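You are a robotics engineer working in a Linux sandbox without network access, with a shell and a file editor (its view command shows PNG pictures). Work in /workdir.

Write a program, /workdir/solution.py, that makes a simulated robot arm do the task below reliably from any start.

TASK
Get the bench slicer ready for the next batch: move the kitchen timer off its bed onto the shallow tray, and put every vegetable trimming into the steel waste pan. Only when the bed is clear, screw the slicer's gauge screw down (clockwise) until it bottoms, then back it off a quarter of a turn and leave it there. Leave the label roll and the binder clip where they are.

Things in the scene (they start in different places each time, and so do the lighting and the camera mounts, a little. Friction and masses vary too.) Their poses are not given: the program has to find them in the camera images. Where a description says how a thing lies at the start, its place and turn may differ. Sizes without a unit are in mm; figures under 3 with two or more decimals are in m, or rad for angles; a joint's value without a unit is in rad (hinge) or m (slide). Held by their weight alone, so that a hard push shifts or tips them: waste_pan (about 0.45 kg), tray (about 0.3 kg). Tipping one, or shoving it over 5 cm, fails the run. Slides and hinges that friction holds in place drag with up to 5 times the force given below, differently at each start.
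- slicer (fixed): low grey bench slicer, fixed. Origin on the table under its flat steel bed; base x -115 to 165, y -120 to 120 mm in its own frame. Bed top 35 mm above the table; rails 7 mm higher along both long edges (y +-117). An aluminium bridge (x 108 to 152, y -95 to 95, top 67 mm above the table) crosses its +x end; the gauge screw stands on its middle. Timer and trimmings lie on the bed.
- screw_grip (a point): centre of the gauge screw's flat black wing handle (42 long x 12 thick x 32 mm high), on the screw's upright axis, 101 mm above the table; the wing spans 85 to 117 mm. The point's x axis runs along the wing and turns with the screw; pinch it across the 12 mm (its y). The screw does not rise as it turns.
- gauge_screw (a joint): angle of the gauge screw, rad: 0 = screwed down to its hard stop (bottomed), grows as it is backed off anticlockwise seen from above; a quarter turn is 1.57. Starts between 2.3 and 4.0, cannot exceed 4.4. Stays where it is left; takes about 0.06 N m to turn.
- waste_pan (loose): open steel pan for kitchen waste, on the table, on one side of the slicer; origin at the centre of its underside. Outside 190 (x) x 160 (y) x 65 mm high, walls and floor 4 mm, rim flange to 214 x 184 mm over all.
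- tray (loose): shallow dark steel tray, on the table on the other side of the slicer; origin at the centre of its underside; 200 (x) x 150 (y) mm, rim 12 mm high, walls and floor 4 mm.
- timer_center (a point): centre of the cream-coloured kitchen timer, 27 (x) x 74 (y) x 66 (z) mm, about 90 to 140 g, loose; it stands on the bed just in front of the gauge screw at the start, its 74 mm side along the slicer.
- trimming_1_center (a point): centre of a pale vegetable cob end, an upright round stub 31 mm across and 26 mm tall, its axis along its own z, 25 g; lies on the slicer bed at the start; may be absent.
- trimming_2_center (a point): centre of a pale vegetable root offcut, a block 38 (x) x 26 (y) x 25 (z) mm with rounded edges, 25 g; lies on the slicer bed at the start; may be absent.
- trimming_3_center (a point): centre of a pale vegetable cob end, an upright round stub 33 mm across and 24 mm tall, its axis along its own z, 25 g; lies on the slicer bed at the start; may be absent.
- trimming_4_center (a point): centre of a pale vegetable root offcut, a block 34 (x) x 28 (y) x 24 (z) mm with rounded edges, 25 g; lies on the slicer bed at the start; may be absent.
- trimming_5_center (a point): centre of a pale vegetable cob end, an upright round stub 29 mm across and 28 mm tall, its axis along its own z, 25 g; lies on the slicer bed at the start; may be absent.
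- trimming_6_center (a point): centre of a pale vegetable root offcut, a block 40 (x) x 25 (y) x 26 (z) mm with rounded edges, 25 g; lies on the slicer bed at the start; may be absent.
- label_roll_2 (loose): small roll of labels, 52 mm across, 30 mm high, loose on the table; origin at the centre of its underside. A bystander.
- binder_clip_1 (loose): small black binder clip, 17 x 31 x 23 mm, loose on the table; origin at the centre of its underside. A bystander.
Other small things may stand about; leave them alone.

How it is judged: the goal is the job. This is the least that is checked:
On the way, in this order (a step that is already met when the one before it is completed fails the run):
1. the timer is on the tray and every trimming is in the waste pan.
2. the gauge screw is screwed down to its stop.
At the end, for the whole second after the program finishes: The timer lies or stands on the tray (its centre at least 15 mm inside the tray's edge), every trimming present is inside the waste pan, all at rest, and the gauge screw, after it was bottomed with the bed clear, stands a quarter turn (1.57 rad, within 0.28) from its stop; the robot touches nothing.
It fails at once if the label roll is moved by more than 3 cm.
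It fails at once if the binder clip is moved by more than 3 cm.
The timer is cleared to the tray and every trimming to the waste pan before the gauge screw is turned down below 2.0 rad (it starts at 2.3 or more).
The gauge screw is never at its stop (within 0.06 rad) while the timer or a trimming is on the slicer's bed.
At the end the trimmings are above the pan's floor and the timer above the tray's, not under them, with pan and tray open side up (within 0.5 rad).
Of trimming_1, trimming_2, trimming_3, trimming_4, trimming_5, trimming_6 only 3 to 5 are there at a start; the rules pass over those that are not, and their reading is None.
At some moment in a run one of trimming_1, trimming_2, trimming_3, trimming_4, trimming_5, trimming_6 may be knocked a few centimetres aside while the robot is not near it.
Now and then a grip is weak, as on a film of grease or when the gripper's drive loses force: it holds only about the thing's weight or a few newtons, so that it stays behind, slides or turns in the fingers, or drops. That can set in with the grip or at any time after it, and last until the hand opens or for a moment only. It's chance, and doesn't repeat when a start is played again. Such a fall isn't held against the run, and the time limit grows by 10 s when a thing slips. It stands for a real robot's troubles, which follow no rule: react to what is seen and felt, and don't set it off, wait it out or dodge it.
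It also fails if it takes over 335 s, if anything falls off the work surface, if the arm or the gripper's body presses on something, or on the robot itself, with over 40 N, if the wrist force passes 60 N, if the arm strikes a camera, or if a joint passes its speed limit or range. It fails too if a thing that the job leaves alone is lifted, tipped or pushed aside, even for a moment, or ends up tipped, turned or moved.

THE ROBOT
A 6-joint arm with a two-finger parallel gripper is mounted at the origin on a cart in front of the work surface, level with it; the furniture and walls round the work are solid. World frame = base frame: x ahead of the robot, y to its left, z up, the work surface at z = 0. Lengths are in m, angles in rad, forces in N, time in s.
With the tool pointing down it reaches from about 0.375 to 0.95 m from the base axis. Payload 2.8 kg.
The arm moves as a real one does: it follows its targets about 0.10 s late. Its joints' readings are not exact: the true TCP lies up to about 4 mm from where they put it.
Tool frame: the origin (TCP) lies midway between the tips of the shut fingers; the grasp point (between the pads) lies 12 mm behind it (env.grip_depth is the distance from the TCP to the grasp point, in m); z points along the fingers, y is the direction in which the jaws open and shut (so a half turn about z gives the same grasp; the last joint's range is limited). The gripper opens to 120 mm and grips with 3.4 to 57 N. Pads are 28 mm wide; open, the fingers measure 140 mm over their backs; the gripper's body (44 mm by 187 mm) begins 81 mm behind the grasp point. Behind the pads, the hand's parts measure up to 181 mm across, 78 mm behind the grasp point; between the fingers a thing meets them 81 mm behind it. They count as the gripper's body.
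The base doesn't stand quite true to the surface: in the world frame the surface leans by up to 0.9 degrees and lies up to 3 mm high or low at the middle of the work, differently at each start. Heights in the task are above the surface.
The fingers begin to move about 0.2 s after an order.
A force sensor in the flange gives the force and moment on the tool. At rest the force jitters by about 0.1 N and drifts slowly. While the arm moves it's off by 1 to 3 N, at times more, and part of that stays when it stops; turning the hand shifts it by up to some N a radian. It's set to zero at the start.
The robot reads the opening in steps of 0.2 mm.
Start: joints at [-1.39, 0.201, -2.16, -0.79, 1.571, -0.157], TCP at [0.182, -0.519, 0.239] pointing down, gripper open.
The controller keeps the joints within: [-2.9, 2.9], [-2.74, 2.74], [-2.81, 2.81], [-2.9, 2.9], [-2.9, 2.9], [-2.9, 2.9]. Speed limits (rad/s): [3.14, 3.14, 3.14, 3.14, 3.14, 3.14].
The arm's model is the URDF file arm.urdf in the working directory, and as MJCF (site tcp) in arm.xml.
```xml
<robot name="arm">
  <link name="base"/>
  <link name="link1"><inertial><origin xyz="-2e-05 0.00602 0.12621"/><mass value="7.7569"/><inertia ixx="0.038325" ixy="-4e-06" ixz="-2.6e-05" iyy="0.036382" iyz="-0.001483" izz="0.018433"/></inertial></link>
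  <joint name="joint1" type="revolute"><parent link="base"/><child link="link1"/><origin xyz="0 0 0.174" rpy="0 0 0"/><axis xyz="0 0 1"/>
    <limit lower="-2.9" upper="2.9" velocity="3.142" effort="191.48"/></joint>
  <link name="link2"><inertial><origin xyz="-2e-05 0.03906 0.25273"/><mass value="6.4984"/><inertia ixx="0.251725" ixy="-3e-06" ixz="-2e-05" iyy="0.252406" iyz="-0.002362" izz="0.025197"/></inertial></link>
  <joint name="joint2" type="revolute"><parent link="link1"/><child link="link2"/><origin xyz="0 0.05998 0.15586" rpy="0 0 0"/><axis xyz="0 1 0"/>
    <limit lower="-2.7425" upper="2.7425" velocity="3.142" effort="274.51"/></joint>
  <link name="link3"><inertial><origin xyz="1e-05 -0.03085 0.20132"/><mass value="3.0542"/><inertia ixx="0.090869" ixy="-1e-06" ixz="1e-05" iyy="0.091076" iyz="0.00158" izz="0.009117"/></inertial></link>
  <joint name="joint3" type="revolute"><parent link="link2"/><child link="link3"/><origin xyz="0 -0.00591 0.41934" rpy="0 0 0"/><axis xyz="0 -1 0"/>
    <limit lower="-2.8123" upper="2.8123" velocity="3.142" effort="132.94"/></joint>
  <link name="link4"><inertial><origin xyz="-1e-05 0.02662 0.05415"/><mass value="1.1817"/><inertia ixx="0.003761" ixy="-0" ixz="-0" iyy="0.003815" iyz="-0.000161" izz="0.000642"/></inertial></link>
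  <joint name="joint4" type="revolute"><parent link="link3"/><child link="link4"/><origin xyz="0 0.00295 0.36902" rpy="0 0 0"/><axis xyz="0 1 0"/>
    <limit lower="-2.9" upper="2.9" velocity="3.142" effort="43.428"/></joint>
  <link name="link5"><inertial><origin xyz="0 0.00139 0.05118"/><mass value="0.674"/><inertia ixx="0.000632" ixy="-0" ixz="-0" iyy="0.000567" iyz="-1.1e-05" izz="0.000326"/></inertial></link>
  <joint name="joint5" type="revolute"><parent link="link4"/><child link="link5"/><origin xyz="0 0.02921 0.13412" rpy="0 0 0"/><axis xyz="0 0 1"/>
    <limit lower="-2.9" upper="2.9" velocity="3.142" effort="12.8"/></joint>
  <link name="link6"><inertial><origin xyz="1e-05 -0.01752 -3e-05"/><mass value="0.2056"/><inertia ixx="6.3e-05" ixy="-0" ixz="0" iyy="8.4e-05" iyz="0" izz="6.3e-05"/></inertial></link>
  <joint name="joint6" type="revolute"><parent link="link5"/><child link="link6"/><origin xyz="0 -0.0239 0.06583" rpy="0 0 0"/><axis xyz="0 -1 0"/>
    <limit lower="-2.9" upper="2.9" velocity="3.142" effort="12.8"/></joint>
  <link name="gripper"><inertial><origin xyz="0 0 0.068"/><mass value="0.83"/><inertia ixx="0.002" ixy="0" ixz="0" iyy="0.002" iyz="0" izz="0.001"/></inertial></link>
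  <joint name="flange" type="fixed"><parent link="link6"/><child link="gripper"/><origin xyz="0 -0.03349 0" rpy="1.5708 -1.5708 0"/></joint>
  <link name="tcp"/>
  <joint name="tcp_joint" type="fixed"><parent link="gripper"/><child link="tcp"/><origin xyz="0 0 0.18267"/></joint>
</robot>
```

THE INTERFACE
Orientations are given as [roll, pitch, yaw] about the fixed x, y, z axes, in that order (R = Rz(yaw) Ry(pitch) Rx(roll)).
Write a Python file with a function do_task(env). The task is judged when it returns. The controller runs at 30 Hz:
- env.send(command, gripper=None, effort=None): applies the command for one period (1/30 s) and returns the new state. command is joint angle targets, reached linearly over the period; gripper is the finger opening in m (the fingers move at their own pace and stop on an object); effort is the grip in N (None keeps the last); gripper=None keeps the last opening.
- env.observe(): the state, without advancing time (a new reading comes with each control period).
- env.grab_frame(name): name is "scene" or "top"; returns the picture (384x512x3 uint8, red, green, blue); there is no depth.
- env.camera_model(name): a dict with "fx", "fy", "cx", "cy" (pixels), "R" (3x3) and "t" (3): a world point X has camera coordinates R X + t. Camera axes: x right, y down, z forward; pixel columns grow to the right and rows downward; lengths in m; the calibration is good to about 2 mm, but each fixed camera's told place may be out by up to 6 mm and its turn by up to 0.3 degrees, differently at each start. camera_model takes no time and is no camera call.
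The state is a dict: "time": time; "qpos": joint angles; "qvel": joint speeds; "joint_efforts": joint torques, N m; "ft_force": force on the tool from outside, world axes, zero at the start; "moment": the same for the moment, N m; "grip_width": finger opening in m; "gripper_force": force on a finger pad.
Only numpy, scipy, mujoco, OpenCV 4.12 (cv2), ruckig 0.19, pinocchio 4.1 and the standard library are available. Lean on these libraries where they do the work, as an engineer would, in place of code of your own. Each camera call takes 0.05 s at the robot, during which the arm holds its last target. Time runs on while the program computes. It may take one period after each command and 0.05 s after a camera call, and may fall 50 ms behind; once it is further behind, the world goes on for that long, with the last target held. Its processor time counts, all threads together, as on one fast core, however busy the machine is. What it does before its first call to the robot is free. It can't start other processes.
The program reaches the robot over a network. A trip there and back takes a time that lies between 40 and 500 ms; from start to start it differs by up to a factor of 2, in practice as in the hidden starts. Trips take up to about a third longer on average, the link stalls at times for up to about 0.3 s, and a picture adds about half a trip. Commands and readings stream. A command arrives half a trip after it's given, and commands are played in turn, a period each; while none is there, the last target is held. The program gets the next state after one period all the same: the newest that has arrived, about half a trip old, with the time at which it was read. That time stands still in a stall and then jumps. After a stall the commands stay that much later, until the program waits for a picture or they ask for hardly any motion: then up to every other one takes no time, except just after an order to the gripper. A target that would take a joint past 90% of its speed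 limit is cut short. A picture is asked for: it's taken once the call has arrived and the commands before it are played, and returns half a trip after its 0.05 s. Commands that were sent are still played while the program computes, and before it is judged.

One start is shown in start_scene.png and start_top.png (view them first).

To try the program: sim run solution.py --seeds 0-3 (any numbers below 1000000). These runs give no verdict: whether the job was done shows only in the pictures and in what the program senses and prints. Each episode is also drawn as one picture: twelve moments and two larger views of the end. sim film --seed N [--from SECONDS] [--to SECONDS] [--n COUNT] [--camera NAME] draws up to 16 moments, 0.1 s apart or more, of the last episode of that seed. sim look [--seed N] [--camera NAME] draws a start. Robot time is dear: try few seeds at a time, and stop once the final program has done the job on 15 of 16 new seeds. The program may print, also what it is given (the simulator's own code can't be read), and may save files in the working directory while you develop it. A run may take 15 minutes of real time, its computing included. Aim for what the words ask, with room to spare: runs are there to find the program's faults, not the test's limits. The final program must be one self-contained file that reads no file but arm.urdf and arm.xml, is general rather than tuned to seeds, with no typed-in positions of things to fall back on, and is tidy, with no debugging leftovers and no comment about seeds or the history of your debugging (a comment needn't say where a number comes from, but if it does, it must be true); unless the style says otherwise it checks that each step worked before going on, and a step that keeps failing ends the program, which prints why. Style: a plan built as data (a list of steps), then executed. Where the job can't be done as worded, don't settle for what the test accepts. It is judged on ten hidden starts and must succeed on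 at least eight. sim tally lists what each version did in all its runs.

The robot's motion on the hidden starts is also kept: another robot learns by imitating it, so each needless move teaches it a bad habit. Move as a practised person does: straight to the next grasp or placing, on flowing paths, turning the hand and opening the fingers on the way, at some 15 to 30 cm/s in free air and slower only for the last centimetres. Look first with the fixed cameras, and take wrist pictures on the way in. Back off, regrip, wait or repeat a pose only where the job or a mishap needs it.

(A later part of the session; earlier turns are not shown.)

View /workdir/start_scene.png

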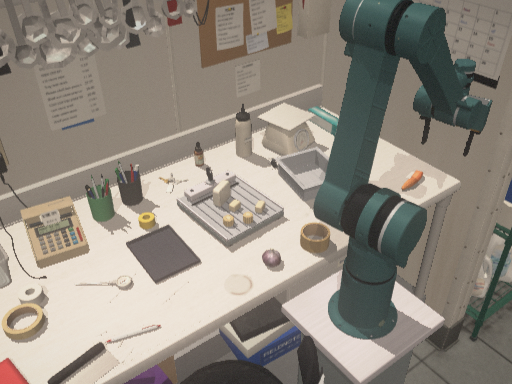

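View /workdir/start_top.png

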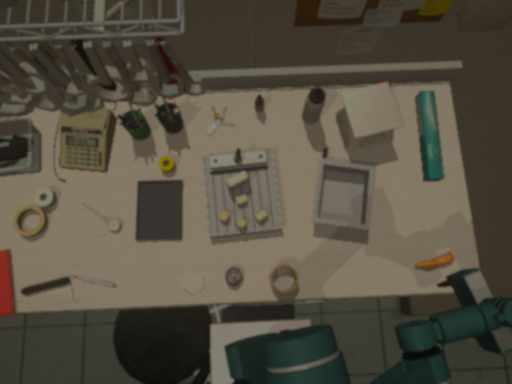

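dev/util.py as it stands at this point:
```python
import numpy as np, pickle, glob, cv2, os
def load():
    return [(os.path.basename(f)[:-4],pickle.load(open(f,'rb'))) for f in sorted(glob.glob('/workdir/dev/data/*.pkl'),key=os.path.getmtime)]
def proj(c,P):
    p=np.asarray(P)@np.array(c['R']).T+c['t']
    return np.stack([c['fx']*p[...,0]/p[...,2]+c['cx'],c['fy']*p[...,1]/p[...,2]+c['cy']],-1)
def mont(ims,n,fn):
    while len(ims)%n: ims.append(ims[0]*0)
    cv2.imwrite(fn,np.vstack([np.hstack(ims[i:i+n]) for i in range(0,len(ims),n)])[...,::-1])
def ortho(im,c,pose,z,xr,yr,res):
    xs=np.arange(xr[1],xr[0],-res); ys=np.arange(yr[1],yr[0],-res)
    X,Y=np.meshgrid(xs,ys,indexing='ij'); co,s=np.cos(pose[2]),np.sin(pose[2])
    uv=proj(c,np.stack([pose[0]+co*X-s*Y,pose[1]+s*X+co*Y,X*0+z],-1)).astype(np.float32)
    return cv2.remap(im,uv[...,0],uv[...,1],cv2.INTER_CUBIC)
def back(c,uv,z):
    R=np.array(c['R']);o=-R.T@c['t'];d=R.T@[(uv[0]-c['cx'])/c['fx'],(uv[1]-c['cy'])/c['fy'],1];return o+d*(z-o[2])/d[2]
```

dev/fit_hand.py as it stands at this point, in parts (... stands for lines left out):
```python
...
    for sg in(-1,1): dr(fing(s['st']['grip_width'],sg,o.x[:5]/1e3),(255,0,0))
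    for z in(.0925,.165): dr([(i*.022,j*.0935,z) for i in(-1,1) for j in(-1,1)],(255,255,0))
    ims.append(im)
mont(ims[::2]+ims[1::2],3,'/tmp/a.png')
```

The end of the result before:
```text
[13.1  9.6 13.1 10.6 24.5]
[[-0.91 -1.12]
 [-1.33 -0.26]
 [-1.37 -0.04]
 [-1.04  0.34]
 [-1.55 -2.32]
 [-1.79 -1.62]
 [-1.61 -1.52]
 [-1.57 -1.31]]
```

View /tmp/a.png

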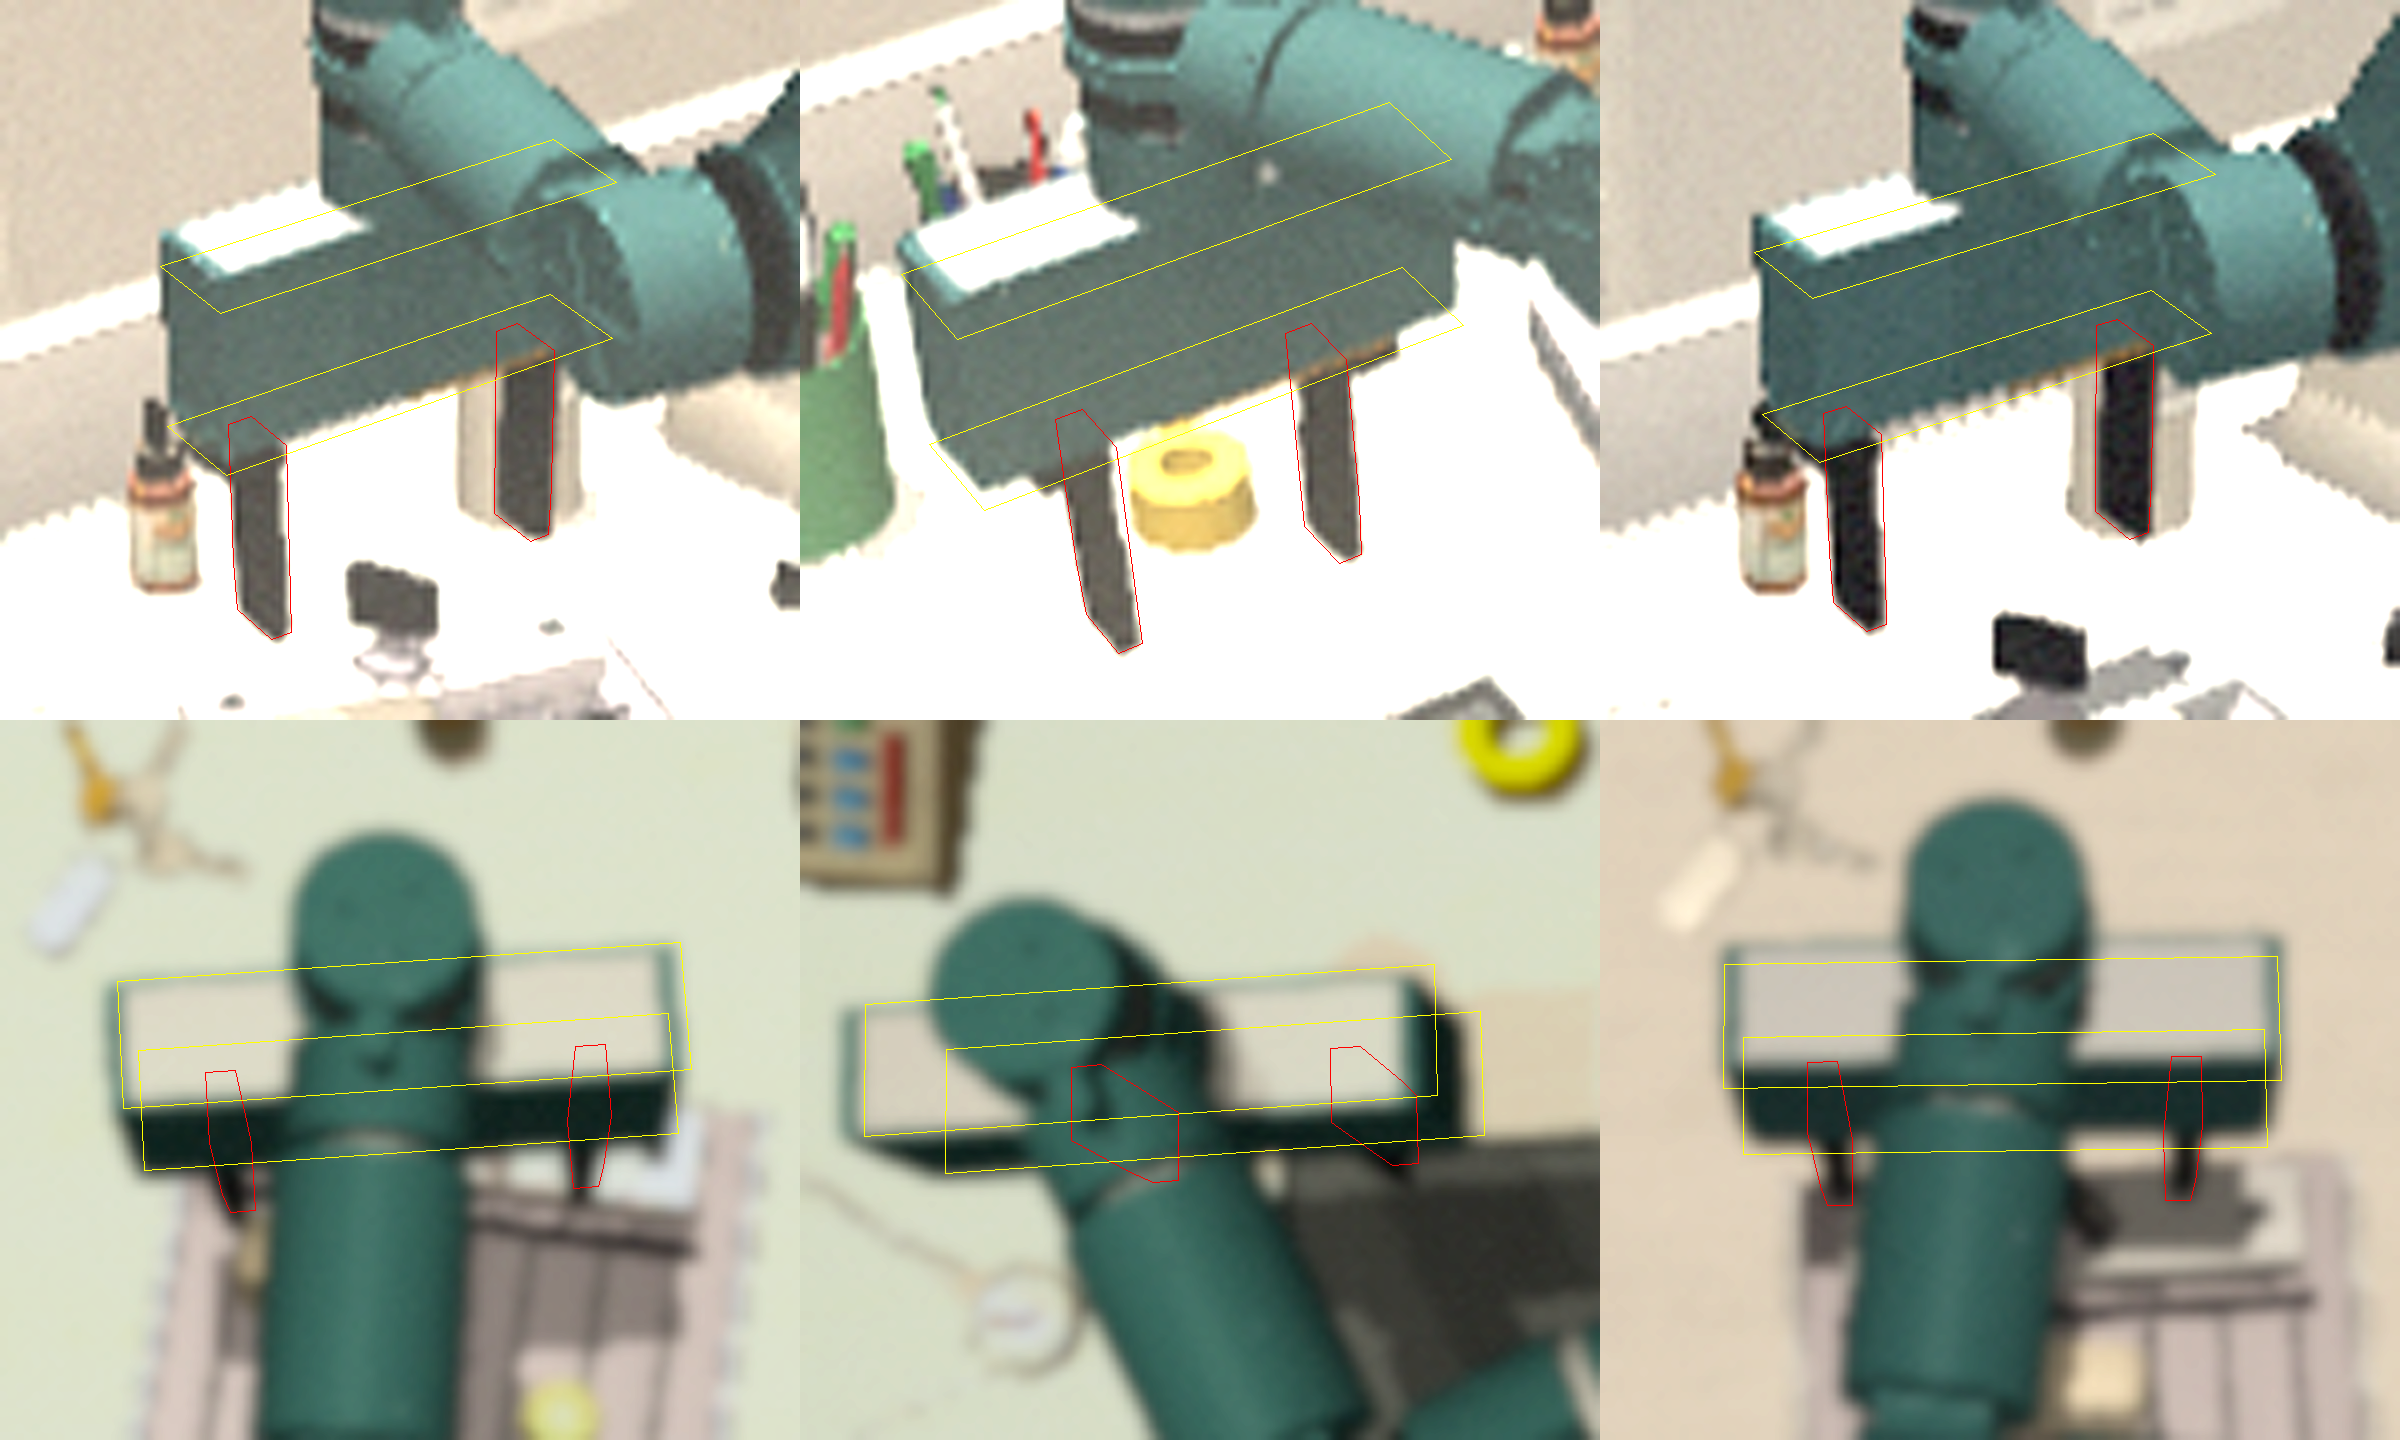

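```bash
cd /workdir; cat > dev/p1.py <<'E'
"""Clear the bench slicer's bed, then set its gauge screw a quarter turn off its stop.

Both fixed cameras are registered to the slicer's markings, and the arm is registered to
the cameras by one look at the hand.  Things are found by fitting their known outlines to
the pictures.  The job itself is the list of steps that make_plan returns.

A pose is [x, y, z, yaw]: for a thing, of the middle of its underside; for the hand, which
always points down, of the fingertips.
"""
import itertools
from dataclasses import dataclass
from functools import cached_property

import cv2
import mujoco
import numpy as np
from ruckig import InputParameter, Ruckig, Trajectory
from scipy.optimize import minimize
from scipy.spatial.transform import Rotation

cv2.setNumThreads(1)

# Sizes of things (m).
BED_X, BED_Y, BED_Z = (-0.115, 0.165), 0.120, 0.035
RAIL_Y, RAIL_Z = 0.114, 0.042
BRIDGE_SIZE, BRIDGE_Z = (0.044, 0.190), 0.067
SCREW_X, WING_Z = 0.130, 0.085
PAN_RIM, PAN_MOUTH, PAN_Z = (0.214, 0.184), (0.182, 0.152), 0.065
TRAY_SIZE, TRAY_Z = (0.200, 0.150), 0.012
FLOOR_Z = 0.004
PAN_SPOTS = ((0.048, 0.029), (0.048, -0.029), (-0.048, 0.029), (-0.048, -0.029), (0.0, 0.0))

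# The hand (m).
PAD_WIDTH, FINGER_THICKNESS, FINGER_LENGTH, MAX_OPENING = 0.028, 0.010, 0.089, 0.120
BODY_SIZE, BODY_TOP = (0.044, 0.187), 0.183
PLATE_LENGTH = 0.174
WRIST_CAP_RADIUS, WRIST_CAP_Z = 0.028, 0.277

# Motion (m, rad, s) and grip (N).
DT = 1 / 30
TRAVEL_SPEED, LIFT_SPEED, APPROACH_SPEED, TOUCH_SPEED = 0.29, 0.20, 0.06, 0.018
TURN_SPEED, FEEL_SPEED = 1.6, 0.25
WRIST_RANGE = 2.8
CARRY_GRIP, SCREW_GRIP = 14.0, 35.0

# The screw (rad).
SCREW_START = (2.3, 4.0)
QUARTER_TURN = np.pi / 2

ATTEMPTS = 5


class StepFailed(Exception):
    """A step did not have its effect; the message says why."""


# ---------------------------------------------------------------------------- geometry

def turned(points, yaw):
    """Points (2-D or 3-D) turned about the upright axis."""
    out = np.array(points, float)
    c, s = np.cos(yaw), np.sin(yaw)
    out[..., :2] = out[..., :2] @ np.array([[c, s], [-s, c]])
    return out


def to_world(pose, points):
    out = turned(points, pose[3])
    return out + pose[:out.shape[-1]]


def to_local(pose, points):
    points = np.asarray(points, float)
    return turned(points - pose[:points.shape[-1]], -pose[3])


def at_height(points, z):
    points = np.asarray(points, float)
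    return np.concatenate([points, np.broadcast_to(z, points.shape[:-1])[..., None]], -1)


def half_turn(angle):
    """The angle modulo a half turn, nearest to zero."""
    return (angle + np.pi / 2) % np.pi - np.pi / 2


def rectangle(size):
    return np.array([[1, 1], [-1, 1], [-1, -1], [1, -1]]) * np.array(size[:2]) / 2


def circle(radius, count=16):
    angles = np.linspace(0, 2 * np.pi, count, endpoint=False)
    return radius * np.c_[np.cos(angles), np.sin(angles)]


def prism(polygon, bottom, top):
    return np.vstack([at_height(polygon, bottom), at_height(polygon, top)])


def lattice(*axes):
    return np.stack(np.meshgrid(*axes, indexing="ij"), -1)


def steps(span, step):
    count = round(span / step)
    return np.arange(-count, count + 1) * step


def outline(points, spacing):
    """Evenly spaced points round the convex hull of 2-D points, with inward normals."""
    hull = points[cv2.convexHull(points.astype(np.float32), returnPoints=False)[:, 0]]
    sides = np.roll(hull, -1, 0) - hull
    lengths = np.hypot(*sides.T)
    ends = np.cumsum(lengths)
    count = max(8, int(ends[-1] / spacing))
    along = (np.arange(count) + 0.5) * ends[-1] / count
    i = np.searchsorted(ends, along)
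    tangents = sides[i] / lengths[i, None]
    return hull[i] + tangents * (along - ends[i] + lengths[i])[:, None], tangents[:, ::-1] * [-1, 1]


def box_distance(points, size):
    """Signed distance in the plane from points to a centred rectangle."""
    beyond = np.abs(points[..., :2]) - np.array(size[:2]) / 2
    return np.linalg.norm(np.maximum(beyond, 0), axis=-1) + np.minimum(beyond.max(-1), 0)


@dataclass(frozen=True)
class Shape:
    """An upright cylinder or a box with bevelled edges, as it rests."""
    size: tuple
    bevel: float = 0.003
    is_round: bool = False

    @cached_property
    def corners(self):
        if self.is_round:
            return prism(circle(self.size[0] / 2), 0, self.size[2])
        half = np.array(self.size) / 2
        signs = np.array(list(itertools.product((-1, 1), repeat=3)))
        faces = [signs * (half - self.bevel * (1 - axis)) for axis in np.eye(3)]
        return np.vstack(faces) + [0, 0, half[2]]


WING = Shape((0.042, 0.012, 0.032), bevel=0.001)
TIMER_STANDING = Shape((0.027, 0.074, 0.066))
TIMER_SHAPES = (TIMER_STANDING, Shape((0.027, 0.066, 0.074)), Shape((0.066, 0.074, 0.027)))
TRIMMING_SHAPES = (Shape((0.032, 0.032, 0.025), is_round=True), Shape((0.029, 0.029, 0.028), is_round=True),
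                   Shape((0.039, 0.0255, 0.0255)), Shape((0.034, 0.028, 0.024)))


@dataclass(eq=False)
class Thing:
    shape: Shape
    pose: np.ndarray
    score: float = 0.0

    def corners(self):
        return to_world(self.pose, self.shape.corners)

    def top_edge(self):
        return at_height(outline(self.corners()[:, :2], 0.004)[0], self.pose[2] + self.shape.size[2])


# ---------------------------------------------------------------------------- pictures

LOG_TABLE = np.log(np.arange(256, dtype=np.float32) + 4)
TABLE_GRID = lattice(np.arange(0.20, 1.0, 0.004), np.arange(-0.80, 0.80, 0.004))


class Camera:
    def __init__(self, model):
        self.focal = np.array([model["fx"], model["fy"]])
        self.centre = np.array([model["cx"], model["cy"]])
        self.R, self.t = np.array(model["R"], float), np.array(model["t"], float)

    def project(self, points):
        p = points @ self.R.T + self.t
        return p[..., :2] / p[..., 2:] * self.focal + self.centre

    def pixel_shifts(self, point, moves):
        return self.project(point + moves) - self.project(point)


def sample(image, pixels):
    """The image at an (n, m, 2) array of pixel positions."""
    return cv2.remap(image, pixels.astype(np.float32), None, cv2.INTER_LINEAR,
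                     borderMode=cv2.BORDER_REPLICATE)


def blur(image, sigma):
    return cv2.GaussianBlur(image, (0, 0), sigma)


def disc(size):
    return cv2.getStructuringElement(cv2.MORPH_ELLIPSE, (size, size))


def edge_map(image, full):
    """The gradient, its length levelling off at 1 for slopes steeper than `full` per pixel."""
    gx, gy = (cv2.Sobel(image, cv2.CV_32F, *order, scale=1 / 8) for order in ((1, 0), (0, 1)))
    length = np.sqrt(gx * gx + gy * gy + np.float32(full * full))
    return cv2.merge([gx / length, gy / length])


def edge_support(edges, pixels, normals, shifts):
    """For each shift and outline point, how steeply the image rises along the normal."""
    slopes = sample(edges, pixels[None] + shifts[:, None])
    return slopes[..., 0] * normals[:, 0] + slopes[..., 1] * normals[:, 1]


class View:
    """One picture and the maps derived from it; colours are in logarithms, so shade cancels."""

    def __init__(self, camera, image, hand_parts, first=None):
        self.camera, self.hand_parts, self.first = camera, hand_parts, first or self
        self.red, self.green, self.blue = cv2.split(cv2.LUT(image, LOG_TABLE))
        self.light = (self.red + self.green + self.blue) / 3
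        self.yellow = 0.25 * self.red + 0.75 * self.green - self.blue

    def mask(self, solids, grow=0):
        out = np.zeros(self.light.shape, np.uint8)
        for corners in solids:
            hull = cv2.convexHull(np.round(self.camera.project(corners)).astype(np.int32))
            cv2.fillConvexPoly(out, hull, 1)
        return cv2.dilate(out, disc(2 * grow + 1)) > 0

    @cached_property
    def hidden(self):
        """Pixels that the teal arm or the hand covers."""
        teal = blur(self.green - self.red, 1.0)
        arm = (teal > np.median(teal[::8, ::8]) + 0.2).astype(np.uint8)
        arm = cv2.morphologyEx(arm, cv2.MORPH_OPEN, disc(7))
        arm = cv2.morphologyEx(arm, cv2.MORPH_CLOSE, np.ones((13, 13), np.uint8))
        return (cv2.dilate(arm, disc(5)) > 0) | self.mask(self.hand_parts, grow=2)

    def sees(self, points):
        pixels = self.camera.project(np.reshape(points, (1, -1, 3)))
        return sample(self.hidden.view(np.uint8), pixels)[0] == 0

    @cached_property
    def thin_lines(self):
        return blur(np.minimum(cv2.morphologyEx(self.light, cv2.MORPH_BLACKHAT, disc(7)), 0.4), 0.6)

    @cached_property
    def dark_edges(self):
        brightness = np.exp(self.light)
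        return edge_map(-blur(brightness, 0.6), 0.25 * np.median(brightness[::8, ::8]))

    @cached_property
    def faint_edges(self):
        return edge_map(blur(self.light, 0.6), 0.02)

    @cached_property
    def yellow_edges(self):
        return edge_map(blur(self.yellow, 0.7), 0.04) * ~self.hidden[..., None]

    @cached_property
    def new_edges(self):
        """Edges of brightness and of colour that the first picture did not have."""
        changes = ((self.light - self.first.light, 0.06), (self.yellow - self.first.yellow, 0.03))
        return [edge_map(blur(change, 0.7), full) * ~(self.hidden | self.first.hidden)[..., None]
                for change, full in changes]


# ---------------------------------------------------------------------------- finding the fixtures

def scan_table(view, image, z, present, absent, yaws, allowed=True):
    """The rough pose at which `image` is high on the points `present` and low on `absent`."""
    plan_view = sample(image, view.camera.project(at_height(TABLE_GRID, z)))
    cell = TABLE_GRID[1, 0, 0] - TABLE_GRID[0, 0, 0]
    half = int(np.linalg.norm(np.vstack([present, absent]), axis=1).max() / cell) + 3
    found = []
    for yaw in yaws:
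        kernel = np.zeros((2 * half + 1, 2 * half + 1), np.float32)
        for points, sign in ((present, 1), (absent, -1)):
            cells = np.round(turned(points, yaw) / cell).astype(int) + half
            np.add.at(kernel, tuple(cells.T), sign / len(points))
        scores = cv2.filter2D(plan_view, -1, blur(kernel, 0.7)) * allowed
        best = np.unravel_index(scores.argmax(), scores.shape)
        found.append((scores[best], *TABLE_GRID[best], 0.0, yaw))
    return np.array(max(found)[1:])


def polish(score, pose):
    """The pose near `pose`, at the same height, with the highest score."""
    def moved(change):
        return pose + np.array([change[0], change[1], 0, 8 * change[2]]) / 1000

    options = {"initial_simplex": np.vstack([np.zeros(3), 2 * np.eye(3)]), "xatol": 0.1, "fatol": 1.0}
    return moved(minimize(lambda c: -score(moved(c)), np.zeros(3), method="Nelder-Mead", options=options).x)


# The slicer's dark markings (grooves, blade slot, bolt heads) and the plain steel between them.
GROOVES = at_height(lattice(np.linspace(-0.100, 0.090, 30), steps(0.090, 0.030)).reshape(-1, 2), BED_Z)
SLOT = at_height(lattice([0.099], steps(0.095, 0.005))[0], BED_Z)
BOLTS = np.array([[SCREW_X, y, BRIDGE_Z + 0.001] for y in (-0.075, 0.075)])
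MARKINGS = np.vstack([GROOVES, SLOT, np.repeat(BOLTS, 12, 0)])
PLAIN_BED = lattice(np.linspace(-0.100, 0.085, 30), np.linspace(-0.075, 0.075, 6)).reshape(-1, 2)


def fit_slicer(view, guess):
    moves = lattice(steps(0.027, 0.0015), steps(0.021, 0.0015), [0.0]).reshape(-1, 3)
    pixels = view.camera.project(to_world(guess, MARKINGS))
    scores = sample(view.thin_lines, pixels + view.camera.pixel_shifts(guess[:3], moves)[:, None]).mean(1)
    return polish(lambda pose: sample(view.thin_lines, view.camera.project(to_world(pose, MARKINGS))[None]).mean(),
                  guess + np.r_[moves[scores.argmax()], 0])


def find_slicer(top, scene):
    """The slicer's pose; both cameras are shifted so that they agree on it."""
    rough = scan_table(top, np.minimum(top.thin_lines, 0.15), BED_Z, np.vstack([GROOVES, SLOT])[:, :2],
                       PLAIN_BED, steps(0.9, 0.06))
    from_top = fit_slicer(top, rough)
    from_scene = fit_slicer(scene, from_top)
    if abs(from_top[3] - from_scene[3]) > 0.05:
        raise StepFailed("the cameras disagree about the slicer")
    pose = 0.7 * from_top + 0.3 * from_scene
    for view, seen in ((top, from_top), (scene, from_scene)):
        view.camera.t += view.camera.R @ (seen - pose)[:3]
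    return pose


def rim_support(view, edges, pose, size, z):
    """How steeply the picture rises inward at each point round a level rectangle."""
    pixels, normals = outline(view.camera.project(to_world(pose, at_height(rectangle(size), z))), 2.0)
    return edge_support(edges, pixels, normals, np.zeros((1, 2)))


def beside(slicer, sides):
    """The cells of TABLE_GRID within the arm's reach on the given sides (+1, -1) of the slicer."""
    local, reach = to_local(slicer, TABLE_GRID), np.linalg.norm(TABLE_GRID, axis=-1)
    aside = np.any([side * local[..., 1] > BED_Y + 0.06 for side in sides], 0)
    return aside & (reach > 0.375) & (reach < 0.95) & (np.abs(TABLE_GRID[..., 0] - slicer[0]) < 0.25)


def find_tray(top, slicer):
    darkness = np.clip(np.percentile(top.light[::4, ::4], 80) - top.light, 0, 0.5).astype(np.float32)
    inside = lattice(steps(0.090, 0.010), steps(0.065, 0.013)).reshape(-1, 2)
    around = outline(rectangle(np.add(TRAY_SIZE, 0.020)), 0.005)[0]
    rough = scan_table(top, darkness, TRAY_Z, inside, around, steps(1.56, 0.12), beside(slicer, (-1, 1)))

    def score(pose):
        return rim_support(top, top.dark_edges, pose, TRAY_SIZE, TRAY_Z / 2).mean()

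    pose = polish(score, rough)
    if score(pose) < 0.25:
        raise StepFailed("the tray is not to be seen")
    return pose


def find_pan(top, slicer, tray):
    rims = np.vstack([outline(rectangle(size), 0.005)[0] for size in (PAN_RIM, PAN_MOUTH)])
    plain = np.vstack([outline(rectangle(np.add(PAN_RIM, grow)), 0.005)[0] for grow in (0.05, -0.12)])
    strength = np.linalg.norm(top.faint_edges, axis=-1) + np.linalg.norm(top.yellow_edges, axis=-1)
    side = -np.sign(to_local(slicer, tray[:2])[1])
    rough = scan_table(top, strength, PAN_Z, rims, plain, steps(1.56, 0.06), beside(slicer, (side,)))

    def score(pose):
        return (np.abs(rim_support(top, top.faint_edges, pose, PAN_RIM, PAN_Z)).mean()
                + np.abs(rim_support(top, top.faint_edges, pose, PAN_MOUTH, PAN_Z)).mean()
                - rim_support(top, top.yellow_edges, pose, PAN_RIM, PAN_Z).mean())

    pose = polish(score, rough)
    if score(pose) < 0.6:
        raise StepFailed("the waste pan is not to be seen")
    return pose


# ---------------------------------------------------------------------------- finding the hand and the things

def fingers(opening, length=FINGER_LENGTH):
    section = rectangle((PAD_WIDTH - 0.002, FINGER_THICKNESS))
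    return [prism(section + [0, side * (opening + FINGER_THICKNESS) / 2], 0, length) for side in (-1, 1)]


def find_hand(top, scene, pose, opening):
    """How far the cameras see the hand from where the joints put it, and how well it matched."""
    def silhouette(view, corners):
        return outline(view.camera.project(to_world(pose, corners)), 0.7)

    # From the side: the lower ends of the black fingers.
    tips = []
    for finger in fingers(opening):
        pixels, normals = silhouette(scene, finger)
        rows = scene.camera.project(to_world(pose, at_height(finger[:, :2], 0.030)))[:, 1]
        tips.append(np.c_[pixels, normals][pixels[:, 1] > rows.mean()])
    # From above: the ends of the pale plate on the dark hand, and the far half of the wrist's cap.
    cap = at_height(circle(WRIST_CAP_RADIUS, 32), WRIST_CAP_Z)
    hub = to_world(pose, cap.mean(0))
    outward = top.camera.pixel_shifts(hub, 0.01 * np.r_[pose[:2], 0])
    pixels, normals = silhouette(top, cap)
    above = [np.c_[pixels, normals][normals @ outward < 0]]
    pixels, normals = silhouette(top, at_height(rectangle((BODY_SIZE[0], PLATE_LENGTH)), BODY_TOP))
    spread = np.linalg.norm(pixels - pixels.mean(0), axis=1)
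    above.append(np.c_[pixels, -normals][spread > 0.5 * spread.max()])

    offset = np.zeros(3)
    for span, step in ((0.018, 0.003), (0.004, 0.001), (0.001, 0.00025)):
        moves = offset + lattice(steps(span, step), steps(span, step), steps(0.7 * span, step)).reshape(-1, 3)
        scores = [edge_support(view.dark_edges, model[:, :2], model[:, 2:],
                               view.camera.pixel_shifts(pose[:3] + [0, 0, z], moves)).mean(1)
                  for view, model, z in ((scene, np.vstack(tips), 0), (top, np.vstack(above), BODY_TOP))]
        best = np.argmax(sum(scores))
        offset = moves[best]
    return offset, min(score[best] for score in scores)


def is_dark(view, corners, shifts):
    return edge_support(view.dark_edges, *outline(view.camera.project(corners), 1.0), shifts).mean(1)


def is_yellow(view, corners, shifts):
    return edge_support(view.yellow_edges, *outline(view.camera.project(corners), 1.2), shifts).mean(1)


def is_new(view, corners, shifts):
    """Support for a thing of the table's own colour: new edges round it and round its top."""
    top_face = corners[corners[:, 2] > corners[:, 2].mean()]
    total = 0
    for part in (corners, top_face):
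        pixels, normals = outline(view.camera.project(part), 1.5)
        across, along = (np.max([np.abs(edge_support(edges, pixels, way, shifts)) for edges in view.new_edges], 0)
                         for way in (normals, normals[:, ::-1] * [-1, 1]))
        total += (across - 0.5 * along).mean(1) / 2
    return total


def fit_outline(views, cue, shapes, place, yaws, span, step):
    """The best match, by `cue`, of any of the shapes at any of the yaws within `span` of a place."""
    moves = lattice(steps(span, step), steps(span, step), [0.0]).reshape(-1, 3)
    shifts = [view.camera.pixel_shifts(place, moves) for view in views]
    fits = []
    for shape in shapes:
        for yaw in yaws[:1] if shape.is_round else yaws:
            corners = to_world(np.r_[place, yaw], shape.corners)
            scores = sum(cue(view, corners, shift) for view, shift in zip(views, shifts)) / len(views)
            fits.append(Thing(shape, np.r_[place + moves[scores.argmax()], yaw], scores.max()))
    return max(fits, key=lambda fit: fit.score)


def rough_fit(views, cue, shapes, place, span):
    return fit_outline(views, cue, shapes, place, np.arange(12) * np.pi / 12, span, span / 5)


def fine_fit(views, cue, thing):
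    return fit_outline(views, cue, [thing.shape], thing.pose[:3], thing.pose[3] + steps(0.16, 0.04), 0.003, 0.00075)


class Bench:
    """The slicer, tray and pan as the first pictures show them, and searches for what lies about."""

    def __init__(self, views):
        top, scene = views
        self.slicer = find_slicer(top, scene)
        self.tray = find_tray(top, self.slicer)
        self.pan = find_pan(top, self.slicer, self.tray)
        self.screw = to_world(self.slicer, [SCREW_X, 0, WING_Z])
        self.bed_cells = to_world(self.slicer, lattice(np.arange(BED_X[0], 0.105, 0.004), steps(0.108, 0.004)))

        base = rectangle((np.ptp(BED_X), 2 * BED_Y)) + [np.mean(BED_X), 0]
        bridge = rectangle(BRIDGE_SIZE) + [SCREW_X, 0]
        self.slicer_parts = [to_world(self.slicer, prism(base, 0.02, BED_Z)),
                             to_world(self.slicer, prism(bridge, BED_Z, BRIDGE_Z))]
        rims = ((self.slicer, base, BED_Z), (self.slicer, bridge, BRIDGE_Z), (self.pan, rectangle(PAN_RIM), PAN_Z),
                (self.pan, rectangle(PAN_MOUTH), PAN_Z), (self.tray, rectangle(TRAY_SIZE), TRAY_Z))
        rails = at_height(lattice(np.arange(*BED_X, 0.008), [-RAIL_Y, RAIL_Y]).reshape(-1, 2), RAIL_Z)
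        self.top_edges = np.vstack([to_world(pose, at_height(outline(polygon, 0.008)[0], z))
                                    for pose, polygon, z in rims] + [to_world(self.slicer, rails), self.clutter(top)])

    def on_slicer(self, xy, margin=0.0):
        return box_distance(to_local(self.slicer, xy) - [np.mean(BED_X), 0], (np.ptp(BED_X), 2 * BED_Y)) < -margin

    def on_tray(self, xy, margin=0.0):
        return box_distance(to_local(self.tray, xy), TRAY_SIZE) < -margin

    def in_pan(self, xy, margin=0.0):
        return box_distance(to_local(self.pan, xy), PAN_MOUTH) < -margin

    def ground(self, xy):
        """The height of the surface that a thing at xy rests on."""
        return np.where(self.on_slicer(xy), BED_Z, np.where(self.on_tray(xy) | self.in_pan(xy), FLOOR_Z, 0.0))

    def clutter(self, top):
        """Points on whatever else stands on the table, at a height that is safe for small things."""
        cells = TABLE_GRID[::2, ::2]
        pixels = top.camera.project(at_height(cells, 0.02))
        strong = sum(np.linalg.norm(sample(edges, pixels), axis=-1) > level
                     for edges, level in ((top.dark_edges, 0.6), (top.yellow_edges, 0.75)))
        known = self.on_slicer(cells, -0.025) | self.on_tray(cells, -0.02) | self.in_pan(cells, -0.05)
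        return at_height(cells[(strong > 0) & ~known & (sample(top.hidden.view(np.uint8), pixels) == 0)], 0.055)

    def tint(self, view):
        """How much yellower each pixel is than the bare bench."""
        steel = np.median(sample(view.first.yellow, view.camera.project(at_height(self.bed_cells, BED_Z))))
        slicer = cv2.erode(view.mask(self.slicer_parts).view(np.uint8), disc(3)) > 0
        return view.yellow - np.where(slicer, steel, np.maximum(view.first.yellow, steel))

    def evidence(self, views, maps, cells, known):
        """Per cell, the least that the cameras with a free view show of a thing standing there."""
        points = at_height(cells, self.ground(cells) + 0.014)
        seen = []
        for view, image in zip(views, maps):
            pixels = view.camera.project(points)
            blocked = view.hidden | view.first.hidden | view.mask([thing.corners() for thing in known], grow=2)
            seen.append(np.where(sample(blocked.view(np.uint8), pixels) > 0, np.inf, sample(image, pixels)))
        least = np.min(seen, 0)
        usable = np.isfinite(seen[0]) | (np.isfinite(least) & self.on_slicer(cells))
        return np.where(usable, least, 0.0)

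    def place_and_views(self, views, xy):
        place = np.r_[xy, self.ground(xy)]
        around = at_height(xy + circle(0.015, 8), place[2] + 0.014)
        shares = [view.sees(around).mean() for view in views]
        return place, [view for view, share in zip(views, shares) if share >= min(0.7, max(shares))]

    def find_trimmings(self, views, cells, known=()):
        """The trimmings among the cells, other than the known things."""
        maps = [blur(self.tint(view), 1.5) for view in views]
        found, open_cells = [], np.ones(cells.shape[:2], bool)
        for _ in range(14):
            evidence = self.evidence(views, maps, cells, [*known, *found]) * open_cells
            if evidence.max() < 0.05:
                break
            place, usable = self.place_and_views(views, cells[np.unravel_index(evidence.argmax(), evidence.shape)])
            centred = fit_outline(usable, is_yellow, TRIMMING_SHAPES[:1], place, [0.0], 0.018, 0.003)
            thing = rough_fit(usable, is_yellow, TRIMMING_SHAPES, centred.pose[:3], 0.005)
            open_cells &= np.linalg.norm(cells - place[:2], axis=-1) > 0.015
            if thing.score > 0.40 and all(np.linalg.norm(thing.pose[:2] - other.pose[:2]) > 0.02 for other in found):
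                found.append(fine_fit(usable, is_yellow, thing))
        return found

    def find_timer(self, views, cells, shapes, known=()):
        """The timer, if it is among the cells."""
        maps = []
        for view in views:
            change = np.abs(view.light - view.first.light) + 2 * np.abs(view.yellow - view.first.yellow)
            change = cv2.dilate(blur(change, 1.5), disc(9)) * ~view.mask(self.slicer_parts)
            maps.append(np.maximum(cv2.dilate(blur(self.tint(view), 1.0), disc(5)), 0.5 * change))
        likely = (self.evidence(views, maps, cells, known) > 0.05).astype(np.float32)
        bulk = blur(likely, 4.0) * likely
        fits = []
        while bulk.max() > 0.2 and len(fits) < 16:
            place, usable = self.place_and_views(views, cells[np.unravel_index(bulk.argmax(), bulk.shape)])
            cue = is_yellow if place[2] > 0 else is_new
            fits.append((usable, cue, rough_fit(usable, cue, shapes, place, 0.020)))
            bulk[np.linalg.norm(cells - place[:2], axis=-1) < 0.025] = 0
        if not fits:
            return None
        timer = fine_fit(*max(fits, key=lambda fit: fit[2].score))
        return timer if timer.score > 0.35 else None

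    def find_wing(self, views):
        usable = [view for view in views if view.sees(self.screw + [0, 0, 0.016]).all()]
        wing = usable and fine_fit(usable, is_dark, rough_fit(usable, is_dark, [WING], self.screw, 0.002))
        if not wing or wing.score < 0.3:
            raise StepFailed("the screw's wing is not to be seen")
        return wing
E
cd dev; cat > tp.py <<'E'
from util import *
import time,sys
try:
    sys.path.insert(0,'/workdir'); from solution import *
except ImportError: from p1 import *
def draw(im,cam,polys,k,box):
    im=cv2.resize(im[box[1]:box[3],box[0]:box[2]],None,fx=k,fy=k,interpolation=cv2.INTER_CUBIC)
    for P in polys:
        uv=(cam.project(P)-box[:2]+.5)*k-.5;cv2.polylines(im,[cv2.convexHull((uv*16).astype(np.int32))],True,(255,0,0),1,cv2.LINE_AA,4)
    return im
if __name__=='__main__':
  A,B=[],[];dw=[]
  for h,d in load()[int(sys.argv[1]):int(sys.argv[2])]:
    t0=time.process_time()
    V=[View(Camera(d['cam'][n]),d[n][0],[]) for n in('top','scene')]
    try: b=Bench(V)
    except StepFailed as e: print(h,e);continue
    t1=time.process_time()
    tm=b.find_timer(V,b.bed_cells,[TIMER_STANDING]);t2=time.process_time()
    tr=b.find_trimmings(V,b.bed_cells,[tm]);t3=time.process_time();w=b.find_wing(V)
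    ws=[b.find_wing([v]) for v in V];dw.append([to_local(b.slicer,x.pose[:2]) for x in ws])
    print(h,np.round([t1-t0,t2-t1,t3-t2],2),b.slicer.round(2),'dis',((V[1].camera.t-d['cam']['scene']['t'])@V[1].camera.R/.7*1e3).round()[:2],'tm %.2f'%tm.score,[('o' if t.shape.is_round else 'b')+'%.2f'%t.score for t in tr],'wing %.2f'%w.score,np.round([half_turn(x.pose[3]-b.slicer[3]) for x in [w]+ws],2))
    P=[t.corners() for t in [tm,w]+tr]+[to_world(b.pan,at_height(rectangle(s),PAN_Z)) for s in(PAN_RIM,PAN_MOUTH)]+[to_world(b.tray,at_height(rectangle(TRAY_SIZE),TRAY_Z))]
    A.append(draw(cv2.convertScaleAbs(d['top'][0],alpha=1.6),V[0].camera,P,1.9,np.array([100,130,450,290])));B.append(draw(d['scene'][0],V[1].camera,P,3,np.array([165,140,315,265])))
  print(np.mean(dw,0)*1e3,np.std(dw,0)*1e3)
  mont(A,3,'/tmp/a.png');mont(B,4,'/tmp/b.png')
E
python3 tp.py 0 16
```

View /tmp/a.png

View /tmp/b.png

```text
893ebb [0.51 0.09 0.05] [ 0.51 -0.03  0.    0.04] dis [6. 6.] tm 0.62 ['o0.91', 'o0.92', 'b0.81', 'b0.81'] wing 0.72 [0.57 0.61 0.57]
Traceback (most recent call last):
  File "/workdir/dev/tp.py", line 20, in <module>
    tr=b.find_trimmings(V,b.bed_cells,[tm]);t3=time.process_time();w=b.find_wing(V)
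                                                                     ~~~~~~~~~~~^^^
  File "/workdir/dev/p1.py", line 557, in find_wing
    raise StepFailed("the screw's wing is not to be seen")
p1.StepFailed: the screw's wing is not to be seen
```

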